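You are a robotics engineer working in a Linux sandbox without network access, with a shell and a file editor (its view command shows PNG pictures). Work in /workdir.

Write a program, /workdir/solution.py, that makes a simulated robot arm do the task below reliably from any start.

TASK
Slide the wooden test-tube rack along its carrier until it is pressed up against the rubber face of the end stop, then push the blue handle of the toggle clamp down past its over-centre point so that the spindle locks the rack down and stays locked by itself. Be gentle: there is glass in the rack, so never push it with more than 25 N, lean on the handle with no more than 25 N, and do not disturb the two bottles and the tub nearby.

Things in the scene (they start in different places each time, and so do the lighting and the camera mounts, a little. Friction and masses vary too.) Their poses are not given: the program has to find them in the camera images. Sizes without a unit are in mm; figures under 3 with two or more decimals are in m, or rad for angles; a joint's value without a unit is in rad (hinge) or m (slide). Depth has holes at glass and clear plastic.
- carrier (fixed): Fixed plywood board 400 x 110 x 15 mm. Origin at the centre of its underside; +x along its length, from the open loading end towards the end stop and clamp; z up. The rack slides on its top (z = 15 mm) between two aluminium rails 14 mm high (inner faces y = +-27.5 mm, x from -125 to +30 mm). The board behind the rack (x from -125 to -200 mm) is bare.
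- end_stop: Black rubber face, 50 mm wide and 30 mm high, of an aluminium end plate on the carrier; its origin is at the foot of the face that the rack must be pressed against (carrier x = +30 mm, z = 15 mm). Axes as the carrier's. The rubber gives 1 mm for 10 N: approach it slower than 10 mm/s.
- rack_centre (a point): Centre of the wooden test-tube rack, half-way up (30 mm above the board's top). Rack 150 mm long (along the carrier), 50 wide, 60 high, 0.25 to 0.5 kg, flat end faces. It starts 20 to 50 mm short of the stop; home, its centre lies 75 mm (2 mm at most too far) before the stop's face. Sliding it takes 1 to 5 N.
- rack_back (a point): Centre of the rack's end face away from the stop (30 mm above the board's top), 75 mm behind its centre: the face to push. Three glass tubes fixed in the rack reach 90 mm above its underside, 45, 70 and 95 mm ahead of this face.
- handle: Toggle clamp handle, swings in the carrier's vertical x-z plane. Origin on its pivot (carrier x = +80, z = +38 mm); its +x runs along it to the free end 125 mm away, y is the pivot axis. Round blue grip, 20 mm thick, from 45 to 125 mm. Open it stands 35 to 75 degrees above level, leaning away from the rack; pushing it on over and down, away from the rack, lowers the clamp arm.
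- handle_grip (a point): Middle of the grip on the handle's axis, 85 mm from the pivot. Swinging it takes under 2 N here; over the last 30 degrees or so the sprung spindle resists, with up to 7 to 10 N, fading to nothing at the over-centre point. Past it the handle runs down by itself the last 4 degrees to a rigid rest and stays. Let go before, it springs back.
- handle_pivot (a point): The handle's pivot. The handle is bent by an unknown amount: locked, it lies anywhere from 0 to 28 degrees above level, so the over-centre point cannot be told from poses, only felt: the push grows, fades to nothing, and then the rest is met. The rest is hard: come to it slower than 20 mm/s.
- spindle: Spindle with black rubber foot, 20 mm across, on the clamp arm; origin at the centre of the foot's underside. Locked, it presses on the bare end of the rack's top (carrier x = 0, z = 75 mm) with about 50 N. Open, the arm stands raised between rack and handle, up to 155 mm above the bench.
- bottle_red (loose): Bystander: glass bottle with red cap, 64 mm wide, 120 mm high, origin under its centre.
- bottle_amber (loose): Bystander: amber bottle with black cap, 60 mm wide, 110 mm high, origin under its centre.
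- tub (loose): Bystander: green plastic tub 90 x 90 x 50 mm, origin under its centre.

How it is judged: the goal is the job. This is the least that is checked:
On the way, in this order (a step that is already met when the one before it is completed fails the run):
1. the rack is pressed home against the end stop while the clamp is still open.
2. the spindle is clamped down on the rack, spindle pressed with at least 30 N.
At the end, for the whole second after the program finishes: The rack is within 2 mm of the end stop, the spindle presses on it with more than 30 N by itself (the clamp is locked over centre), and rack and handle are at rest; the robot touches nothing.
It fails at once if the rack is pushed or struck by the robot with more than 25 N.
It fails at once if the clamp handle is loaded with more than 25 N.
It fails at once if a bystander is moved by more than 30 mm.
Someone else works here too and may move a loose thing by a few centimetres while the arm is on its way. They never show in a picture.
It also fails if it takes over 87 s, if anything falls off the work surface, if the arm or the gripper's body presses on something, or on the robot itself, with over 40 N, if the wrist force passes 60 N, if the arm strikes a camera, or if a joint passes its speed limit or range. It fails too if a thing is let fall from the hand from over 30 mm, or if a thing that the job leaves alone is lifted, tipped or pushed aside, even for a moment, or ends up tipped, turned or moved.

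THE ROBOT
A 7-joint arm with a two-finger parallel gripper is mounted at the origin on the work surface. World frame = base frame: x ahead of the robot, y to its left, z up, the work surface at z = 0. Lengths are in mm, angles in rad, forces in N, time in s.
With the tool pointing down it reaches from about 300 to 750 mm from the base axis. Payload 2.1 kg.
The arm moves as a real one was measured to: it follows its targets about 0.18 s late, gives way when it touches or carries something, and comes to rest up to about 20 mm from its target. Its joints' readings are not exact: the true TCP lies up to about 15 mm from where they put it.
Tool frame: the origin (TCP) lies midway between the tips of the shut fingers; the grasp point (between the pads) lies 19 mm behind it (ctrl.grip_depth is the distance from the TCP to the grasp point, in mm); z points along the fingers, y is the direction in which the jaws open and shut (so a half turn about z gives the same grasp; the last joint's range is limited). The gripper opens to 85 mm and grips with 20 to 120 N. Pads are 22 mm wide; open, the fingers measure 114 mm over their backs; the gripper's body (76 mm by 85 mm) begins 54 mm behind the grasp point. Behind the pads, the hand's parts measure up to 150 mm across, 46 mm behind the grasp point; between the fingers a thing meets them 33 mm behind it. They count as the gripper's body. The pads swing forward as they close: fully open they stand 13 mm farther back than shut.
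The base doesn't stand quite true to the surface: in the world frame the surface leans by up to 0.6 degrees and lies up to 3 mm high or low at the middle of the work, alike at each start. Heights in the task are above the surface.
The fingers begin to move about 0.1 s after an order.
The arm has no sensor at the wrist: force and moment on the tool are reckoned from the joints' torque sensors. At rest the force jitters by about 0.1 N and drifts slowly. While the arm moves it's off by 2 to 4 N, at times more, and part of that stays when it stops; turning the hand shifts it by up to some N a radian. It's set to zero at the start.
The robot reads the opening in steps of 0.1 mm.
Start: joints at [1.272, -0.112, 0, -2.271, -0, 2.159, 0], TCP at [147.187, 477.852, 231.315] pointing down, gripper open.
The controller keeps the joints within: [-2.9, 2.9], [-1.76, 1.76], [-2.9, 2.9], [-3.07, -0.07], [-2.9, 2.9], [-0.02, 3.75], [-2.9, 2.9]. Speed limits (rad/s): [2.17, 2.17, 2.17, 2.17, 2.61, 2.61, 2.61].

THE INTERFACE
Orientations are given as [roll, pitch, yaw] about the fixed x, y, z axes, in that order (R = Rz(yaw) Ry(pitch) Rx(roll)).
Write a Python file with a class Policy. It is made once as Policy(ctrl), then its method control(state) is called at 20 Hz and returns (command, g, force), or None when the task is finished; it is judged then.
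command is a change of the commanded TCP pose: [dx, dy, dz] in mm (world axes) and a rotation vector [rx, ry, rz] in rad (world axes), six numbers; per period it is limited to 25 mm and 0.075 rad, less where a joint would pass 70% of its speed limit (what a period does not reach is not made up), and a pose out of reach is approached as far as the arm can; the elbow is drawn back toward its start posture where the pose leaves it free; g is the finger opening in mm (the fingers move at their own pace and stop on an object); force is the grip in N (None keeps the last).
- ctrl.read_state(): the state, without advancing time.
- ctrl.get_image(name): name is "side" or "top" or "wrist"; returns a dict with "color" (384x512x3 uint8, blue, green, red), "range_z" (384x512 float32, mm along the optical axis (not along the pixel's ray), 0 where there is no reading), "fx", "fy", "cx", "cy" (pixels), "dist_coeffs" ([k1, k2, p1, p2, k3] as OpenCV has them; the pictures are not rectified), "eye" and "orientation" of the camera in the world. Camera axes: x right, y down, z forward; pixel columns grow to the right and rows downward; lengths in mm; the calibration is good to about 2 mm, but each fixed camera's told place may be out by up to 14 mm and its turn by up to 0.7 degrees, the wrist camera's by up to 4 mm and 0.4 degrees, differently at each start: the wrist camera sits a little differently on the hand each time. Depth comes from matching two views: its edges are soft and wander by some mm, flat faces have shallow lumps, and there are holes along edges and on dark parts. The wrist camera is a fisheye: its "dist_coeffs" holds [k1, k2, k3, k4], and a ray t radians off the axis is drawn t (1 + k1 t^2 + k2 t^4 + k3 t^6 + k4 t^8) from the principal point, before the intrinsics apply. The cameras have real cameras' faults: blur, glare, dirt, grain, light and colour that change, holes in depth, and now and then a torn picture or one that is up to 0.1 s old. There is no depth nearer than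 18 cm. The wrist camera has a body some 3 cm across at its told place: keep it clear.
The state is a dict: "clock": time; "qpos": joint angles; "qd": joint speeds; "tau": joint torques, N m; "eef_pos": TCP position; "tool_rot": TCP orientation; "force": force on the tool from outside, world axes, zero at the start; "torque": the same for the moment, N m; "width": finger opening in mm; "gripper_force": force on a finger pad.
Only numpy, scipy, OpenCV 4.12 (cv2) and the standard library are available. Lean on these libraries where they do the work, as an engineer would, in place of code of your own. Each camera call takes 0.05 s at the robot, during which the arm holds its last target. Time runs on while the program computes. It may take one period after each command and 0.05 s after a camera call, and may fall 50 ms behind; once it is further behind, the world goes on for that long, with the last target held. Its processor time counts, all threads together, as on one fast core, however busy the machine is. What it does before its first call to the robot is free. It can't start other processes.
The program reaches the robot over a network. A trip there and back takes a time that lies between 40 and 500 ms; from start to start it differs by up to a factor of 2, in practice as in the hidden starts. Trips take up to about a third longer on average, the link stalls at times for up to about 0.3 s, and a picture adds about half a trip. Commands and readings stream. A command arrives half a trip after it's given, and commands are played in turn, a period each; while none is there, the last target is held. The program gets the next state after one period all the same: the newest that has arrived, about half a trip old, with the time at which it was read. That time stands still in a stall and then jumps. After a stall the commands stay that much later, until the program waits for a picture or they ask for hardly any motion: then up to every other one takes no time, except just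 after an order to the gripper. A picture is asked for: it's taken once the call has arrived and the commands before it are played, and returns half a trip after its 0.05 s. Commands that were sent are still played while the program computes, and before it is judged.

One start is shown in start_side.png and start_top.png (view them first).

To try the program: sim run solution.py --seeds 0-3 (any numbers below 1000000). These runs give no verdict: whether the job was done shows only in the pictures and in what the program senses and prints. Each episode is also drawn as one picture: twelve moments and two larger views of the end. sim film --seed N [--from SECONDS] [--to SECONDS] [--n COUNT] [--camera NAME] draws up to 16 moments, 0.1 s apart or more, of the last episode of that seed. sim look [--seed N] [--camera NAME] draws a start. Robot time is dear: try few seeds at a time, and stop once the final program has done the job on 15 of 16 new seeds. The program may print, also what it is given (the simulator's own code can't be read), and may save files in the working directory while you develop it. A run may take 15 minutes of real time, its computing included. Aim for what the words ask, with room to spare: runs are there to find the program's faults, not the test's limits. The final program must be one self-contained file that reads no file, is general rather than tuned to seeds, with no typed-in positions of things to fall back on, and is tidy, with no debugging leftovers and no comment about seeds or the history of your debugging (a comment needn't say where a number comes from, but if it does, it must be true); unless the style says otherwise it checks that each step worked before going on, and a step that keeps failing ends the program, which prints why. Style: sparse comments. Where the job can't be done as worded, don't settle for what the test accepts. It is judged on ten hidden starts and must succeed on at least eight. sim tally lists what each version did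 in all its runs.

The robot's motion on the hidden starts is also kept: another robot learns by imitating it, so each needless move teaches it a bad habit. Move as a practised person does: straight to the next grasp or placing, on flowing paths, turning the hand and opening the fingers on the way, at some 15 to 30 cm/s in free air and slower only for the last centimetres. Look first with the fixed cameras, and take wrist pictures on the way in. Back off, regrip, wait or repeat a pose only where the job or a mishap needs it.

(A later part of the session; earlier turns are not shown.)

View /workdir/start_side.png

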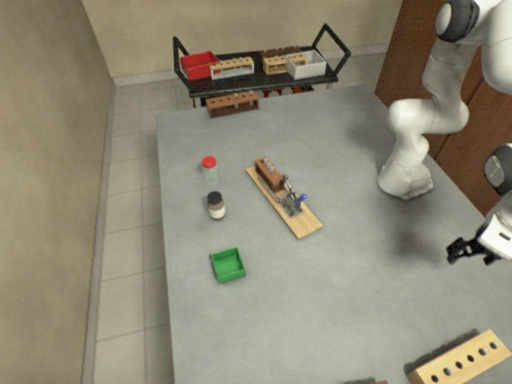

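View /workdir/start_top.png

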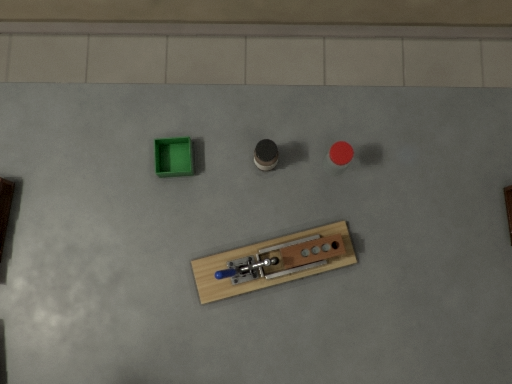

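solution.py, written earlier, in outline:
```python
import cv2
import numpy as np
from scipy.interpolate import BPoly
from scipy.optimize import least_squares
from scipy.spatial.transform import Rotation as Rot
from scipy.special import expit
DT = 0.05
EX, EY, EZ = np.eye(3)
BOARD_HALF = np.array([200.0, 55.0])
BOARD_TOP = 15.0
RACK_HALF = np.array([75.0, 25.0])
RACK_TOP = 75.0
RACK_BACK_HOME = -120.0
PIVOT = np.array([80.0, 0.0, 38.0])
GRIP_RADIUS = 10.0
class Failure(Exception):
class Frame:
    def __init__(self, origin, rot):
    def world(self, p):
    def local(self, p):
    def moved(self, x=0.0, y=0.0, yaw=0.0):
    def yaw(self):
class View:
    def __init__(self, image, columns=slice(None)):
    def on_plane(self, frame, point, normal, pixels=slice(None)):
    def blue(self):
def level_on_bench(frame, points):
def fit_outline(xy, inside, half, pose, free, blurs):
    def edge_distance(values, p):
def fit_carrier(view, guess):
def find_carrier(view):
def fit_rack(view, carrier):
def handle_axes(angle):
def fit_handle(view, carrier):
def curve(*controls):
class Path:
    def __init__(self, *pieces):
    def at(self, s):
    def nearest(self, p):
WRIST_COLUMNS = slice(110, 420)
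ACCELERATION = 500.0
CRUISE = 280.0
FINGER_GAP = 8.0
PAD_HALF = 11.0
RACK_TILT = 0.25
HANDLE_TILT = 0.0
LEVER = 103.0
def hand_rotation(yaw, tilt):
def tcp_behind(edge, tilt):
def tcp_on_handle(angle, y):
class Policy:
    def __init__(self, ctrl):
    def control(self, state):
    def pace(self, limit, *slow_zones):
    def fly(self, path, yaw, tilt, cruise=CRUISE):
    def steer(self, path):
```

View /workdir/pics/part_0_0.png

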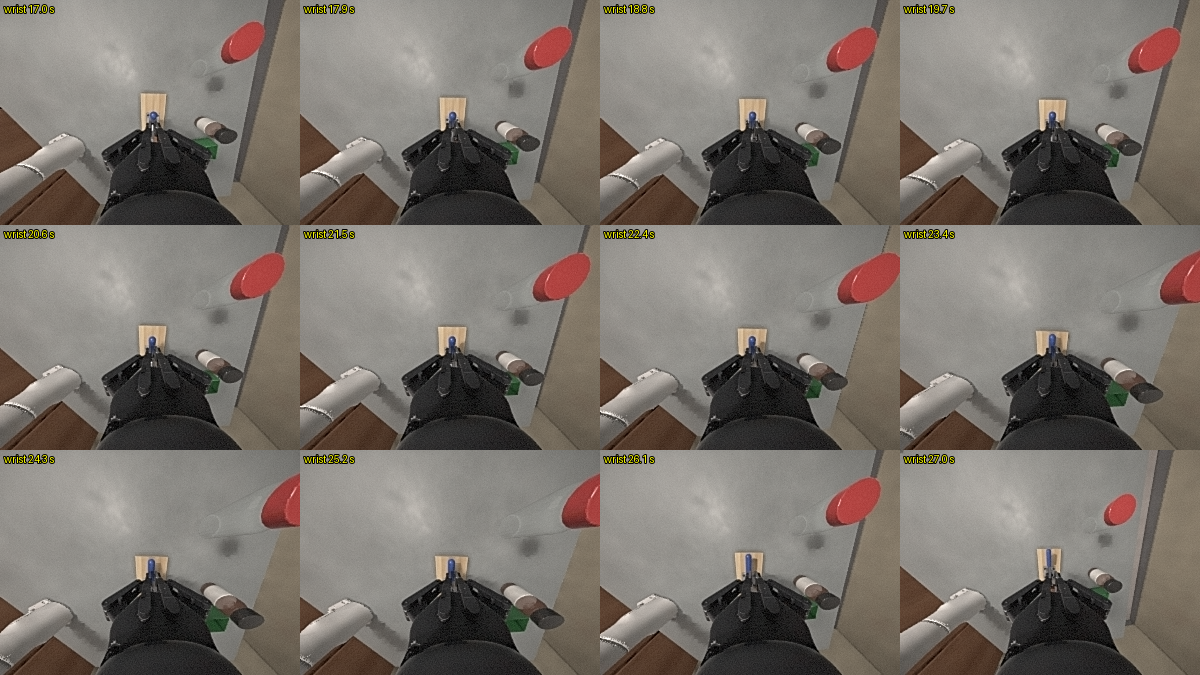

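```bash
cd /workdir; cat > dev/v7.py <<'E'
import sys,pickle,glob,cv2,numpy as np
rows=[]
for f in sorted(glob.glob('data/all/r_*'))[:6]:
    log,ims=pickle.load(open(f,'rb')); w=[i[2] for i in ims if i[0]=='wrist']; r=[]
    for im in w[:3]:
        s=np.s_[200:265,230:300]; c=cv2.resize(im['color'][s],None,fx=7,fy=7,interpolation=cv2.INTER_NEAREST)
        c=np.clip(c*(230/np.percentile(c,97)),0,255).astype(np.uint8)
        m=cv2.resize((im['range_z'][s]==0).astype(np.uint8),None,fx=7,fy=7,interpolation=cv2.INTER_NEAREST)
        cv2.drawContours(c,cv2.findContours(m,cv2.RETR_LIST,cv2.CHAIN_APPROX_NONE)[0],-1,(0,255,0),1); r.append(c)
    rows.append(np.hstack(r)); print(log[-1]['width'])
cv2.imwrite('dev/a.png',np.vstack(rows))
E
python3 dev/v7.py
```

View /workdir/dev/a.png

```text
7.998
7.998
```

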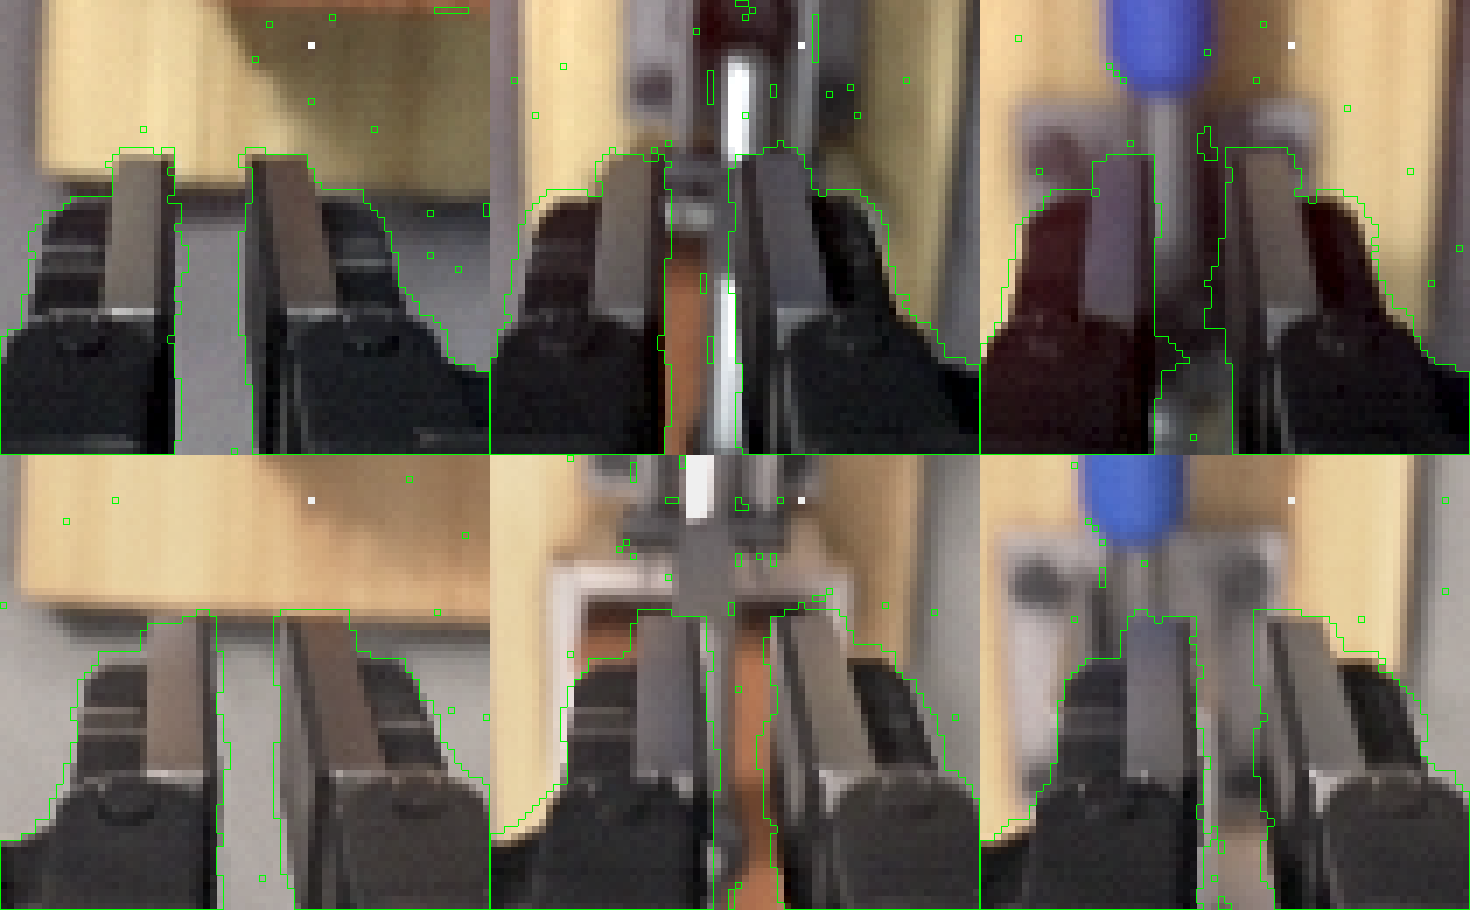

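```bash
cd /workdir; cat > dev/id.py <<'E'
import sys,pickle,numpy as np
from scipy.optimize import least_squares
np.set_printoptions(precision=3,suppress=True,linewidth=150)
for f in ('45544','42798'):
    log,ims=pickle.load(open('data/all/r_%s.pkl'%f,'rb')); k=[i[1] for i in ims if i[0]=='wrist']; log=log[k[1]:k[2]]
    g=lambda k:np.array([l[k] for l in log]); t=g('clock'); loc=lambda v:np.einsum('ni,nij->nj',v,g('fr'))
    p=loc(g('eef_pos')-g('fo'))+[11-80,0,-38]; go=loc(g('goal')+g('trim')-g('fo'))+[11-80,0,-38]; F=loc(g('force'))
    ang=lambda p:np.arctan2(p[:,2],p[:,0])-np.arcsin(9/np.hypot(p[:,0],p[:,2]))
    a,ac=ang(p),ang(go); F=F-np.median(F[20:28],0); Fn=-F[:,0]*np.sin(a)+F[:,2]*np.cos(a)
    s,c=-a*103,-ac*103; v=np.diff(s); e=30+np.argmax(v[30:-20]); tc=np.median(t-np.arange(len(t))*.05)+np.arange(len(t))*.05
    def sim(x):
        m,b,kk,d,f0=x; tt=np.arange(t[12],t[e+1],.005); C=np.interp(tt-d,tc,c); FF=np.interp(tt,t,Fn); S=np.empty(len(tt)); x_,v_=s[12],v[12]/.05
        for i in range(len(tt)):
            S[i]=x_; v_=(v_+.005*(kk*(C[i]-x_)-FF[i]-f0)/m)/(1+.005*b/m); x_+=v_*.005
        return np.interp(t[12:e+2],tt,S)-s[12:e+2]
    r=least_squares(sim,[.004,.1,.55,.15,0],x_scale=[.001,.01,.1,.02,.3]); print(f,r.x,np.std(r.fun))
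    L=(np.arange(len(s))<e-2)&(Fn>3.5)&(np.arange(len(s))>35); q=np.polyfit(s[L],Fn[L],2); print(q,np.roots(q),s[e+6],np.std(np.polyval(q,s[L])-Fn[L]))
E
python3 dev/id.py
cat > dev/t2.py <<'E'
import sys,pickle,glob; sys.path.insert(0,'.')
from solution import *
for f in sorted(glob.glob('data/cap*')):
    d=pickle.load(open(f,'rb')); st=d['state']; v=View(d['wrist'],WRIST_COLUMNS)
    tool=Frame(st['eef_pos'],Rot.from_euler('xyz',st['tool_rot']).as_matrix())
    holes=cv2.morphologyEx((~v.valid).reshape(v.shape).astype(np.uint8),cv2.MORPH_OPEN,np.ones((4,4)))
    p=v.on_plane(tool,-13*EZ,EZ,holes.ravel()>0); tips=[]
    for side in(-1,1):
        q=p[(abs(p[:,1]-side*46)<12)&(abs(p[:,0]+11)<12)]; e=np.percentile(q[:,0],2); tips.append([e,q[q[:,0]<e+3,1].mean()])
    print(f,np.round(tips,1).ravel(),np.mean(tips,0).round(1))
E
python3 dev/t2.py
```

```text
45544 [0.007 0.083 0.602 0.145 0.674] 0.6615262025628418
[ -0.015  -1.32  -17.193] [-72.473 -15.873] -36.19117902099808 0.2501377041268141
42798 [ 0.009  0.091  0.636  0.185 -0.093] 0.4301352183993518
[-0.018 -1.191 -7.288] [-59.687  -6.818] -1.0260113003393063 0.34885496483297895
data/cap0_45848.pkl [ -6.8 -50.3  -7.6  47.5] [-7.2 -1.4]
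data/cap1_45544.pkl [ -5.3 -49.6  -5.2  46. ] [-5.3 -1.8]
data/cap2_42798.pkl [ -6.3 -46.6  -5.9  50. ] [-6.1  1.7]
data/cap3_44637.pkl [ -5.4 -49.1  -5.1  46.6] [-5.2 -1.2]
data/cap4_43068.pkl [-10.3 -48.4 -10.3  46.1] [-10.3  -1.1]
data/cap5_44213.pkl [-11.  -48.6 -11.   46. ] [-11.   -1.3]
```

```bash
cd /workdir; cat > dev/s1.py <<'E'
import numpy as np, itertools
from scipy.ndimage import gaussian_filter1d as gf
def episode(seed,ctl,stall=0.0,trace=False):
    r=np.random.default_rng(seed); U=r.uniform
    m,b,k,d=U(.005,.009),U(.075,.105),U(.5,.7),U(.11,.24)
    A,Wd,sk=U(7,12.5),U(46,56),U(-.1,.25); rest=Wd+U(5,7.5)
    def Ff(x,v):
        u=x/Wd
        if x>rest: return 15*(x-rest)+.3*max(v,0)
        if u<0: return 1.0
        return max(0,4*A*u*(1-u)*(1+sk*(2*u-1))+.7) if u<1.05 else 0
    nz=gf(r.normal(size=900),12); nz*=.6/nz.std(); nz+=r.normal(size=900)*.25+U(-1,1)
    x,v,c=-U(8,30),20.,None; c=x+10; C=[c]; hit=None; tr=[]; g=ctl(c); next(g); x0=x; extra=0; ts=U(1,9) if r.random()<stall else 99; sd=U(.1,.3); fm=0
    for i in range(800):
        F=Ff(x,v); 
        try: c=g.send((x,F+nz[i],i*.05))
        except StopIteration: return hit,i*.05,fm
        C.append(c); tr.append((x,v,c,F))
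        for j in range(10):
            t=i*.05+j*.005; extra=np.clip(t-ts,0,sd) if t<ts+1.5 else max(0,sd-(t-ts-1.5)*.3)
            cc=C[int(max(0,(t-d-extra+.025)/.05+1)) if t-d-extra>-.025 else 0]
            F=Ff(x,v); v=(v+.005*(k*(cc-x)-F-.4)/m)/(1+.005*b/m); x+=v*.005
            if x>rest and hit is None: hit=v
        if hit is not None: fm=max(fm,F)
    return hit,99,fm
def mk(vd=8,al=1.,Kv=.5,look=2.,fast=22,win=30,k=.6):
    def ctl(c):
        S,Fs,T=[],[],[]; peak=0; phase=0; low=99
        while True:
            s,F,t=yield c
            S.append(s);Fs.append(F);T.append(t)
            if len(S)<4: c+=fast*.05; continue
            f=np.median(Fs[-3:]); v=(S[-1]-S[-3])/(T[-1]-T[-3]); peak=max(peak,f)
            rate=fast
            if peak>4:
                a=np.array(S); ff=np.array(Fs); L=(a>s-win)&(a>=a[np.argmax(ff>3)])
                if phase<2 and np.ptp(a[L])>12:
                    q=np.polyfit(a[L]-s,ff[L],2); slope=q[1]+2*q[0]*look; val=np.polyval(q,look)
                    if slope<0 and q[0]<0: phase=1
                    if phase==1 and val<max(0,.08*peak): phase=2
                    if phase==1: rate=vd+al*max(slope,-1.1)*max(v,vd*.5)/k+Kv*(vd-v)
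                    else: rate=np.clip(14*(1+slope/k),vd,fast)
                if phase==2: rate=vd+Kv*min(0,vd-v)
                if phase>=1:
                    low=min(low,f)
                    if low<.4*peak and f>low+4 and v<3: return
            if f>17: return
            c+=rate*.05
    return ctl
if __name__=='__main__':
  for vd,al,Kv,look in itertools.product((7,10),(.7,1.),(0,.5,1),(2,4)):
    R=[episode(i,mk(vd,al,Kv,look)) for i in range(40)]; h=np.array([np.nan if r[0] is None else r[0] for r in R])
    print(vd,al,Kv,look,'hit',np.nanpercentile(h,[50,90,100]).round(1),'miss',np.isnan(h).sum(),'T',np.percentile([r[1] for r in R],[50,100]).round(1))
E
python3 dev/s1.py
```

```text
7 0.7 0 2 hit [ 7.3 14.1 16.8] miss 0 T [7.  8.2]
7 0.7 0 4 hit [ 9.4 23.4 29.4] miss 0 T [7.1 9.2]
7 0.7 0.5 2 hit [ 7.   8.7 12.8] miss 0 T [7.4 8.9]
7 0.7 0.5 4 hit [ 6.7 14.  21.8] miss 0 T [7.5 9.6]
7 0.7 1 2 hit [ 6.9  7.4 50.1] miss 8 T [7.6 9.3]
7 0.7 1 4 hit [ 7.1 16.3 65. ] miss 8 T [7.9 9.8]
7 1.0 0 2 hit [ 7.  12.3 18.9] miss 0 T [7.6 9.1]
7 1.0 0 4 hit [ 9.7 21.4 28.6] miss 0 T [ 7.8 10. ]
7 1.0 0.5 2 hit [ 6.8  7.7 12.7] miss 5 T [7.8 9.4]
7 1.0 0.5 4 hit [ 6.9 13.  23. ] miss 1 T [ 8.1 10. ]
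7 1.0 1 2 hit [ 7.1 26.9 32. ] miss 20 T [6.9 9.7]
7 1.0 1 4 hit [ 7.   8.1 16. ] miss 20 T [ 8.  10.1]
10 0.7 0 2 hit [12.  19.9 24.7] miss 0 T [5.6 7. ]
10 0.7 0 4 hit [17.3 26.7 33.8] miss 0 T [5.8 7.4]
10 0.7 0.5 2 hit [ 9.4 12.  14.9] miss 0 T [6.  7.4]
10 0.7 0.5 4 hit [10.  19.5 25.5] miss 0 T [6.1 7.6]
10 0.7 1 2 hit [ 9.2 25.9 40.9] miss 5 T [6.2 7.6]
10 0.7 1 4 hit [ 9.5 32.5 55. ] miss 3 T [6.4 7.7]
10 1.0 0 2 hit [10.8 15.8 22.6] miss 0 T [6.2 7.6]
10 1.0 0 4 hit [15.7 27.6 36. ] miss 0 T [6.2 7.8]
10 1.0 0.5 2 hit [ 9.4 17.3 38.9] miss 0 T [6.4 7.7]
10 1.0 0.5 4 hit [10.9 24.4 35.4] miss 0 T [6.4 7.9]
10 1.0 1 2 hit [ 9.9 19.7 41.9] miss 12 T [6.4 7.7]
10 1.0 1 4 hit [ 9.2 28.  71.9] miss 6 T [6.5 8. ]
```

```bash
cd /workdir; cat > dev/s2.py <<'E'
import sys; sys.path.insert(0,'dev')
from s1 import *
from multiprocessing import Pool
def job(a):
    o=str(a)
    for st in(0,1):
        R=[episode(i,mk(a[0],a[1],a[2],a[3],win=a[4]),st) for i in range(100)]; h=np.array([np.nan if r[0] is None else r[0] for r in R])
        o+=' | hit %s >20:%d miss %d T %s F %.0f'%(np.nanpercentile(h,[50,90,100]).round(1),(h>20).sum(),np.isnan(h).sum(),np.percentile([r[1] for r in R],[50,100]).round(1),max(r[2] for r in R))
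    return o
for o in Pool(4).map(job,list(itertools.product((8,),(.55,.7,.85),(.2,.4,.6),(0,1,2),(22,32)))): print(o)
E
OMP_NUM_THREADS=1 python3 dev/s2.py
```

```text
(8, 0.55, 0.2, 0, 22) | hit [ 7.8  8.8 24.8] >20:4 miss 0 T [6.2 7.6] F 7 | hit [ 8.  11.9 40.3] >20:7 miss 0 T [6.2 7.6] F 9
(8, 0.55, 0.2, 0, 32) | hit [ 7.9  9.4 41. ] >20:5 miss 0 T [6.2 7.8] F 7 | hit [ 8.1 15.8 54.6] >20:6 miss 0 T [6.2 7.8] F 18
(8, 0.55, 0.2, 1, 22) | hit [ 7.7 10.6 22.4] >20:3 miss 0 T [6.2 7.8] F 7 | hit [ 8.  12.8 36.6] >20:6 miss 0 T [6.3 7.8] F 10
(8, 0.55, 0.2, 1, 32) | hit [ 7.8 13.1 29.9] >20:3 miss 0 T [6.2 7.9] F 10 | hit [ 8.  14.1 48.4] >20:5 miss 0 T [6.2 7.9] F 7
(8, 0.55, 0.2, 2, 22) | hit [ 7.7 15.  24. ] >20:6 miss 0 T [6.3 8.1] F 7 | hit [ 7.8 19.5 31.5] >20:9 miss 0 T [6.4 8. ] F 7
(8, 0.55, 0.2, 2, 32) | hit [ 7.7 16.3 25.5] >20:5 miss 0 T [6.2 8.2] F 8 | hit [ 8.  16.3 44.8] >20:5 miss 0 T [6.3 8.2] F 8
(8, 0.55, 0.4, 0, 22) | hit [ 7.9  8.7 14.1] >20:0 miss 0 T [6.4 7.8] F 5 | hit [ 8.1  9.8 28.2] >20:2 miss 1 T [6.4 8. ] F 6
(8, 0.55, 0.4, 0, 32) | hit [ 8.   8.8 16.8] >20:0 miss 0 T [6.4 7.8] F 6 | hit [ 8.   9.3 49. ] >20:2 miss 0 T [6.4 7.8] F 8
(8, 0.55, 0.4, 1, 22) | hit [ 7.8  8.8 14.4] >20:0 miss 0 T [6.5 8. ] F 6 | hit [ 7.8 10.7 22.1] >20:1 miss 0 T [6.5 8.2] F 7
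(8, 0.55, 0.4, 1, 32) | hit [ 7.8  8.7 11.7] >20:0 miss 0 T [6.4 8. ] F 6 | hit [ 7.8 10.3 40.1] >20:2 miss 0 T [6.5 8. ] F 7
(8, 0.55, 0.4, 2, 22) | hit [ 7.6 10.1 19.5] >20:0 miss 0 T [6.6 8.2] F 6 | hit [ 7.6 12.2 22.6] >20:2 miss 0 T [6.6 8.6] F 7
(8, 0.55, 0.4, 2, 32) | hit [ 7.7 11.  16.3] >20:0 miss 0 T [6.6 8.2] F 6 | hit [ 7.6 12.4 34. ] >20:3 miss 0 T [6.6 8.2] F 7
(8, 0.55, 0.6, 0, 22) | hit [ 8.   8.8 13.1] >20:0 miss 1 T [6.6 8. ] F 6 | hit [ 8.  10.2 23.4] >20:2 miss 5 T [6.6 7.8] F 6
(8, 0.55, 0.6, 0, 32) | hit [ 8.   8.8 10.8] >20:0 miss 0 T [6.6 8. ] F 6 | hit [ 8.1  9.7 43.3] >20:2 miss 4 T [6.6 8.2] F 11
(8, 0.55, 0.6, 1, 22) | hit [ 7.8  8.6 31.2] >20:1 miss 0 T [6.6 8.3] F 7 | hit [ 7.8  9.8 22.8] >20:1 miss 2 T [6.7 8.6] F 7
(8, 0.55, 0.6, 1, 32) | hit [ 7.9  8.6 10.3] >20:0 miss 0 T [6.6 8.2] F 6 | hit [ 8.   9.8 26.4] >20:1 miss 3 T [6.7 8.2] F 6
(8, 0.55, 0.6, 2, 22) | hit [ 7.8  9.4 37. ] >20:1 miss 0 T [6.7 8.4] F 12 | hit [ 8.  11.5 21.4] >20:1 miss 2 T [6.8 8.6] F 6
(8, 0.55, 0.6, 2, 32) | hit [ 7.7  8.6 12.9] >20:0 miss 0 T [6.7 8.4] F 6 | hit [ 7.8 10.2 23.8] >20:1 miss 3 T [6.7 8.4] F 8
(8, 0.7, 0.2, 0, 22) | hit [ 8.   8.6 10.2] >20:0 miss 0 T [6.4 8. ] F 6 | hit [ 8. 10. 36.] >20:2 miss 0 T [6.4 8. ] F 11
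(8, 0.7, 0.2, 0, 32) | hit [ 7.9  8.6 30.6] >20:1 miss 0 T [6.3 8. ] F 6 | hit [ 8.   9.8 52.8] >20:2 miss 0 T [6.4 8. ] F 6
(8, 0.7, 0.2, 1, 22) | hit [ 7.8  8.6 19.2] >20:0 miss 0 T [6.6 8.2] F 6 | hit [ 7.7  9.8 29. ] >20:1 miss 1 T [6.6 8.4] F 6
(8, 0.7, 0.2, 1, 32) | hit [ 7.8  9.1 12.7] >20:0 miss 0 T [6.4 8.2] F 6 | hit [ 7.9 10.6 46.2] >20:1 miss 0 T [6.5 8.2] F 7
(8, 0.7, 0.2, 2, 22) | hit [ 7.8 13.  24.8] >20:1 miss 0 T [6.6 8.4] F 6 | hit [ 7.9 13.1 24.8] >20:4 miss 0 T [6.6 8.9] F 6
(8, 0.7, 0.2, 2, 32) | hit [ 7.7 12.4 21.2] >20:1 miss 0 T [6.5 8.4] F 7 | hit [ 7.9 12.6 41.2] >20:3 miss 0 T [6.6 8.3] F 9
(8, 0.7, 0.4, 0, 22) | hit [7.9 8.6 9.3] >20:0 miss 0 T [6.6 8.2] F 6 | hit [ 8.  10.3 18.6] >20:0 miss 4 T [6.6 7.8] F 6
(8, 0.7, 0.4, 0, 32) | hit [8.  8.6 9.6] >20:0 miss 0 T [6.6 8.2] F 6 | hit [ 8.   9.7 48.3] >20:1 miss 3 T [6.6 8.3] F 7
(8, 0.7, 0.4, 1, 22) | hit [ 7.7  8.4 13.6] >20:0 miss 0 T [6.7 8.4] F 6 | hit [ 7.9 10.1 21.3] >20:1 miss 3 T [6.7 8. ] F 7
(8, 0.7, 0.4, 1, 32) | hit [ 7.8  8.5 10.9] >20:0 miss 0 T [6.6 8.4] F 6 | hit [ 7.9  9.4 36.2] >20:1 miss 1 T [6.6 8.4] F 6
(8, 0.7, 0.4, 2, 22) | hit [ 7.6 11.9 22.4] >20:3 miss 0 T [6.8 8.6] F 6 | hit [ 7.9 12.  22.4] >20:1 miss 2 T [6.8 8.8] F 6
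(8, 0.7, 0.4, 2, 32) | hit [ 7.7 10.1 14.7] >20:0 miss 0 T [6.7 8.6] F 6 | hit [ 7.8 10.7 29.1] >20:2 miss 1 T [6.7 8.6] F 8
(8, 0.7, 0.6, 0, 22) | hit [ 7.8  8.7 41. ] >20:2 miss 1 T [6.8 8.4] F 6 | hit [ 7.9 10.4 26.5] >20:3 miss 8 T [6.8 8. ] F 6
(8, 0.7, 0.6, 0, 32) | hit [ 8.   8.4 12.7] >20:0 miss 3 T [6.8 8.4] F 6 | hit [ 7.9 10.1 41.2] >20:2 miss 7 T [6.8 8.6] F 13
(8, 0.7, 0.6, 1, 22) | hit [ 7.8  8.8 40.7] >20:2 miss 1 T [6.8 8.6] F 8 | hit [ 7.8 10.2 21.8] >20:1 miss 6 T [6.8 8.9] F 6
(8, 0.7, 0.6, 1, 32) | hit [ 7.9  8.7 24.8] >20:2 miss 1 T [6.8 8.5] F 6 | hit [ 7.9 10.5 24.8] >20:3 miss 7 T [6.8 8.6] F 6
(8, 0.7, 0.6, 2, 22) | hit [ 7.6 10.5 38.5] >20:5 miss 2 T [6.9 8.6] F 11 | hit [ 8.  11.6 40.7] >20:3 miss 6 T [6.9 8.8] F 7
(8, 0.7, 0.6, 2, 32) | hit [ 7.8 10.4 27.3] >20:3 miss 0 T [6.9 8.6] F 6 | hit [ 7.9 11.  33.4] >20:3 miss 4 T [6.9 8.6] F 9
(8, 0.85, 0.2, 0, 22) | hit [ 8.   8.6 11.6] >20:0 miss 0 T [6.7 8.4] F 6 | hit [ 8.1  9.8 29.7] >20:1 miss 4 T [6.7 8. ] F 6
(8, 0.85, 0.2, 0, 32) | hit [ 8.   8.6 10.4] >20:0 miss 0 T [6.7 8.4] F 6 | hit [ 8.1  9.3 52.2] >20:1 miss 2 T [6.6 8.4] F 6
(8, 0.85, 0.2, 1, 22) | hit [ 7.9  9.  15.5] >20:0 miss 0 T [6.8 8.6] F 6 | hit [ 8.  10.2 17.9] >20:0 miss 4 T [6.8 8.2] F 7
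(8, 0.85, 0.2, 1, 32) | hit [ 7.9  8.9 12.8] >20:0 miss 0 T [6.6 8.6] F 6 | hit [ 8.  10.1 44. ] >20:1 miss 2 T [6.7 8.8] F 8
(8, 0.85, 0.2, 2, 22) | hit [ 7.6 13.3 24.8] >20:3 miss 0 T [6.8 8.6] F 6 | hit [ 7.9 12.3 23. ] >20:1 miss 2 T [6.8 8.6] F 6
(8, 0.85, 0.2, 2, 32) | hit [ 7.7 13.5 21.2] >20:1 miss 0 T [6.8 8.6] F 6 | hit [ 7.7 12.3 37.6] >20:2 miss 0 T [6.8 8.6] F 10
(8, 0.85, 0.4, 0, 22) | hit [ 7.8  8.3 24.9] >20:1 miss 2 T [6.8 8.6] F 6 | hit [ 7.8  9.6 14.2] >20:0 miss 7 T [6.9 8.3] F 6
(8, 0.85, 0.4, 0, 32) | hit [7.9 8.3 9.1] >20:0 miss 2 T [6.8 8.5] F 6 | hit [ 8.   9.8 46.2] >20:1 miss 5 T [6.8 8.6] F 8
(8, 0.85, 0.4, 1, 22) | hit [ 7.8  8.6 31.5] >20:1 miss 1 T [6.9 8.6] F 6 | hit [ 7.9  9.5 16.4] >20:0 miss 5 T [6.9 8.4] F 7
(8, 0.85, 0.4, 1, 32) | hit [ 7.8  8.6 17.8] >20:0 miss 0 T [6.9 8.6] F 6 | hit [ 7.9  9.6 32.3] >20:1 miss 3 T [6.9 9. ] F 6
(8, 0.85, 0.4, 2, 22) | hit [ 7.2 12.6 28.3] >20:2 miss 1 T [7.  8.6] F 8 | hit [ 7.9 11.5 32.4] >20:1 miss 3 T [7.  9.9] F 6
(8, 0.85, 0.4, 2, 32) | hit [ 7.5 10.5 23.1] >20:2 miss 0 T [6.9 8.7] F 7 | hit [ 7.8 10.5 22.8] >20:3 miss 2 T [7. 9.] F 7
(8, 0.85, 0.6, 0, 22) | hit [ 7.9  8.6 43.9] >20:1 miss 7 T [7.  8.6] F 13 | hit [ 8.  10.6 19.6] >20:0 miss 18 T [7.  8.6] F 7
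(8, 0.85, 0.6, 0, 32) | hit [ 8.   8.5 24.1] >20:2 miss 9 T [7.  8.6] F 9 | hit [ 7.9 11.  38.7] >20:5 miss 16 T [6.9 8.6] F 14
(8, 0.85, 0.6, 1, 22) | hit [ 7.8  9.1 38.1] >20:2 miss 4 T [7.1 8.6] F 6 | hit [ 8.  10.7 49.1] >20:2 miss 12 T [7.  8.4] F 16
(8, 0.85, 0.6, 1, 32) | hit [ 7.9  9.2 53.5] >20:2 miss 4 T [7.  8.6] F 16 | hit [ 8.  10.7 49.5] >20:2 miss 11 T [7.  8.6] F 12
(8, 0.85, 0.6, 2, 22) | hit [ 7.7 12.8 28.3] >20:2 miss 2 T [7.2 8.8] F 6 | hit [ 7.8 10.8 82.9] >20:4 miss 8 T [ 7.2 10.2] F 28
(8, 0.85, 0.6, 2, 32) | hit [ 7.9 10.1 47.3] >20:2 miss 4 T [7.1 8.8] F 9 | hit [ 8.  11.  45.8] >20:3 miss 10 T [7.1 9. ] F 11
```

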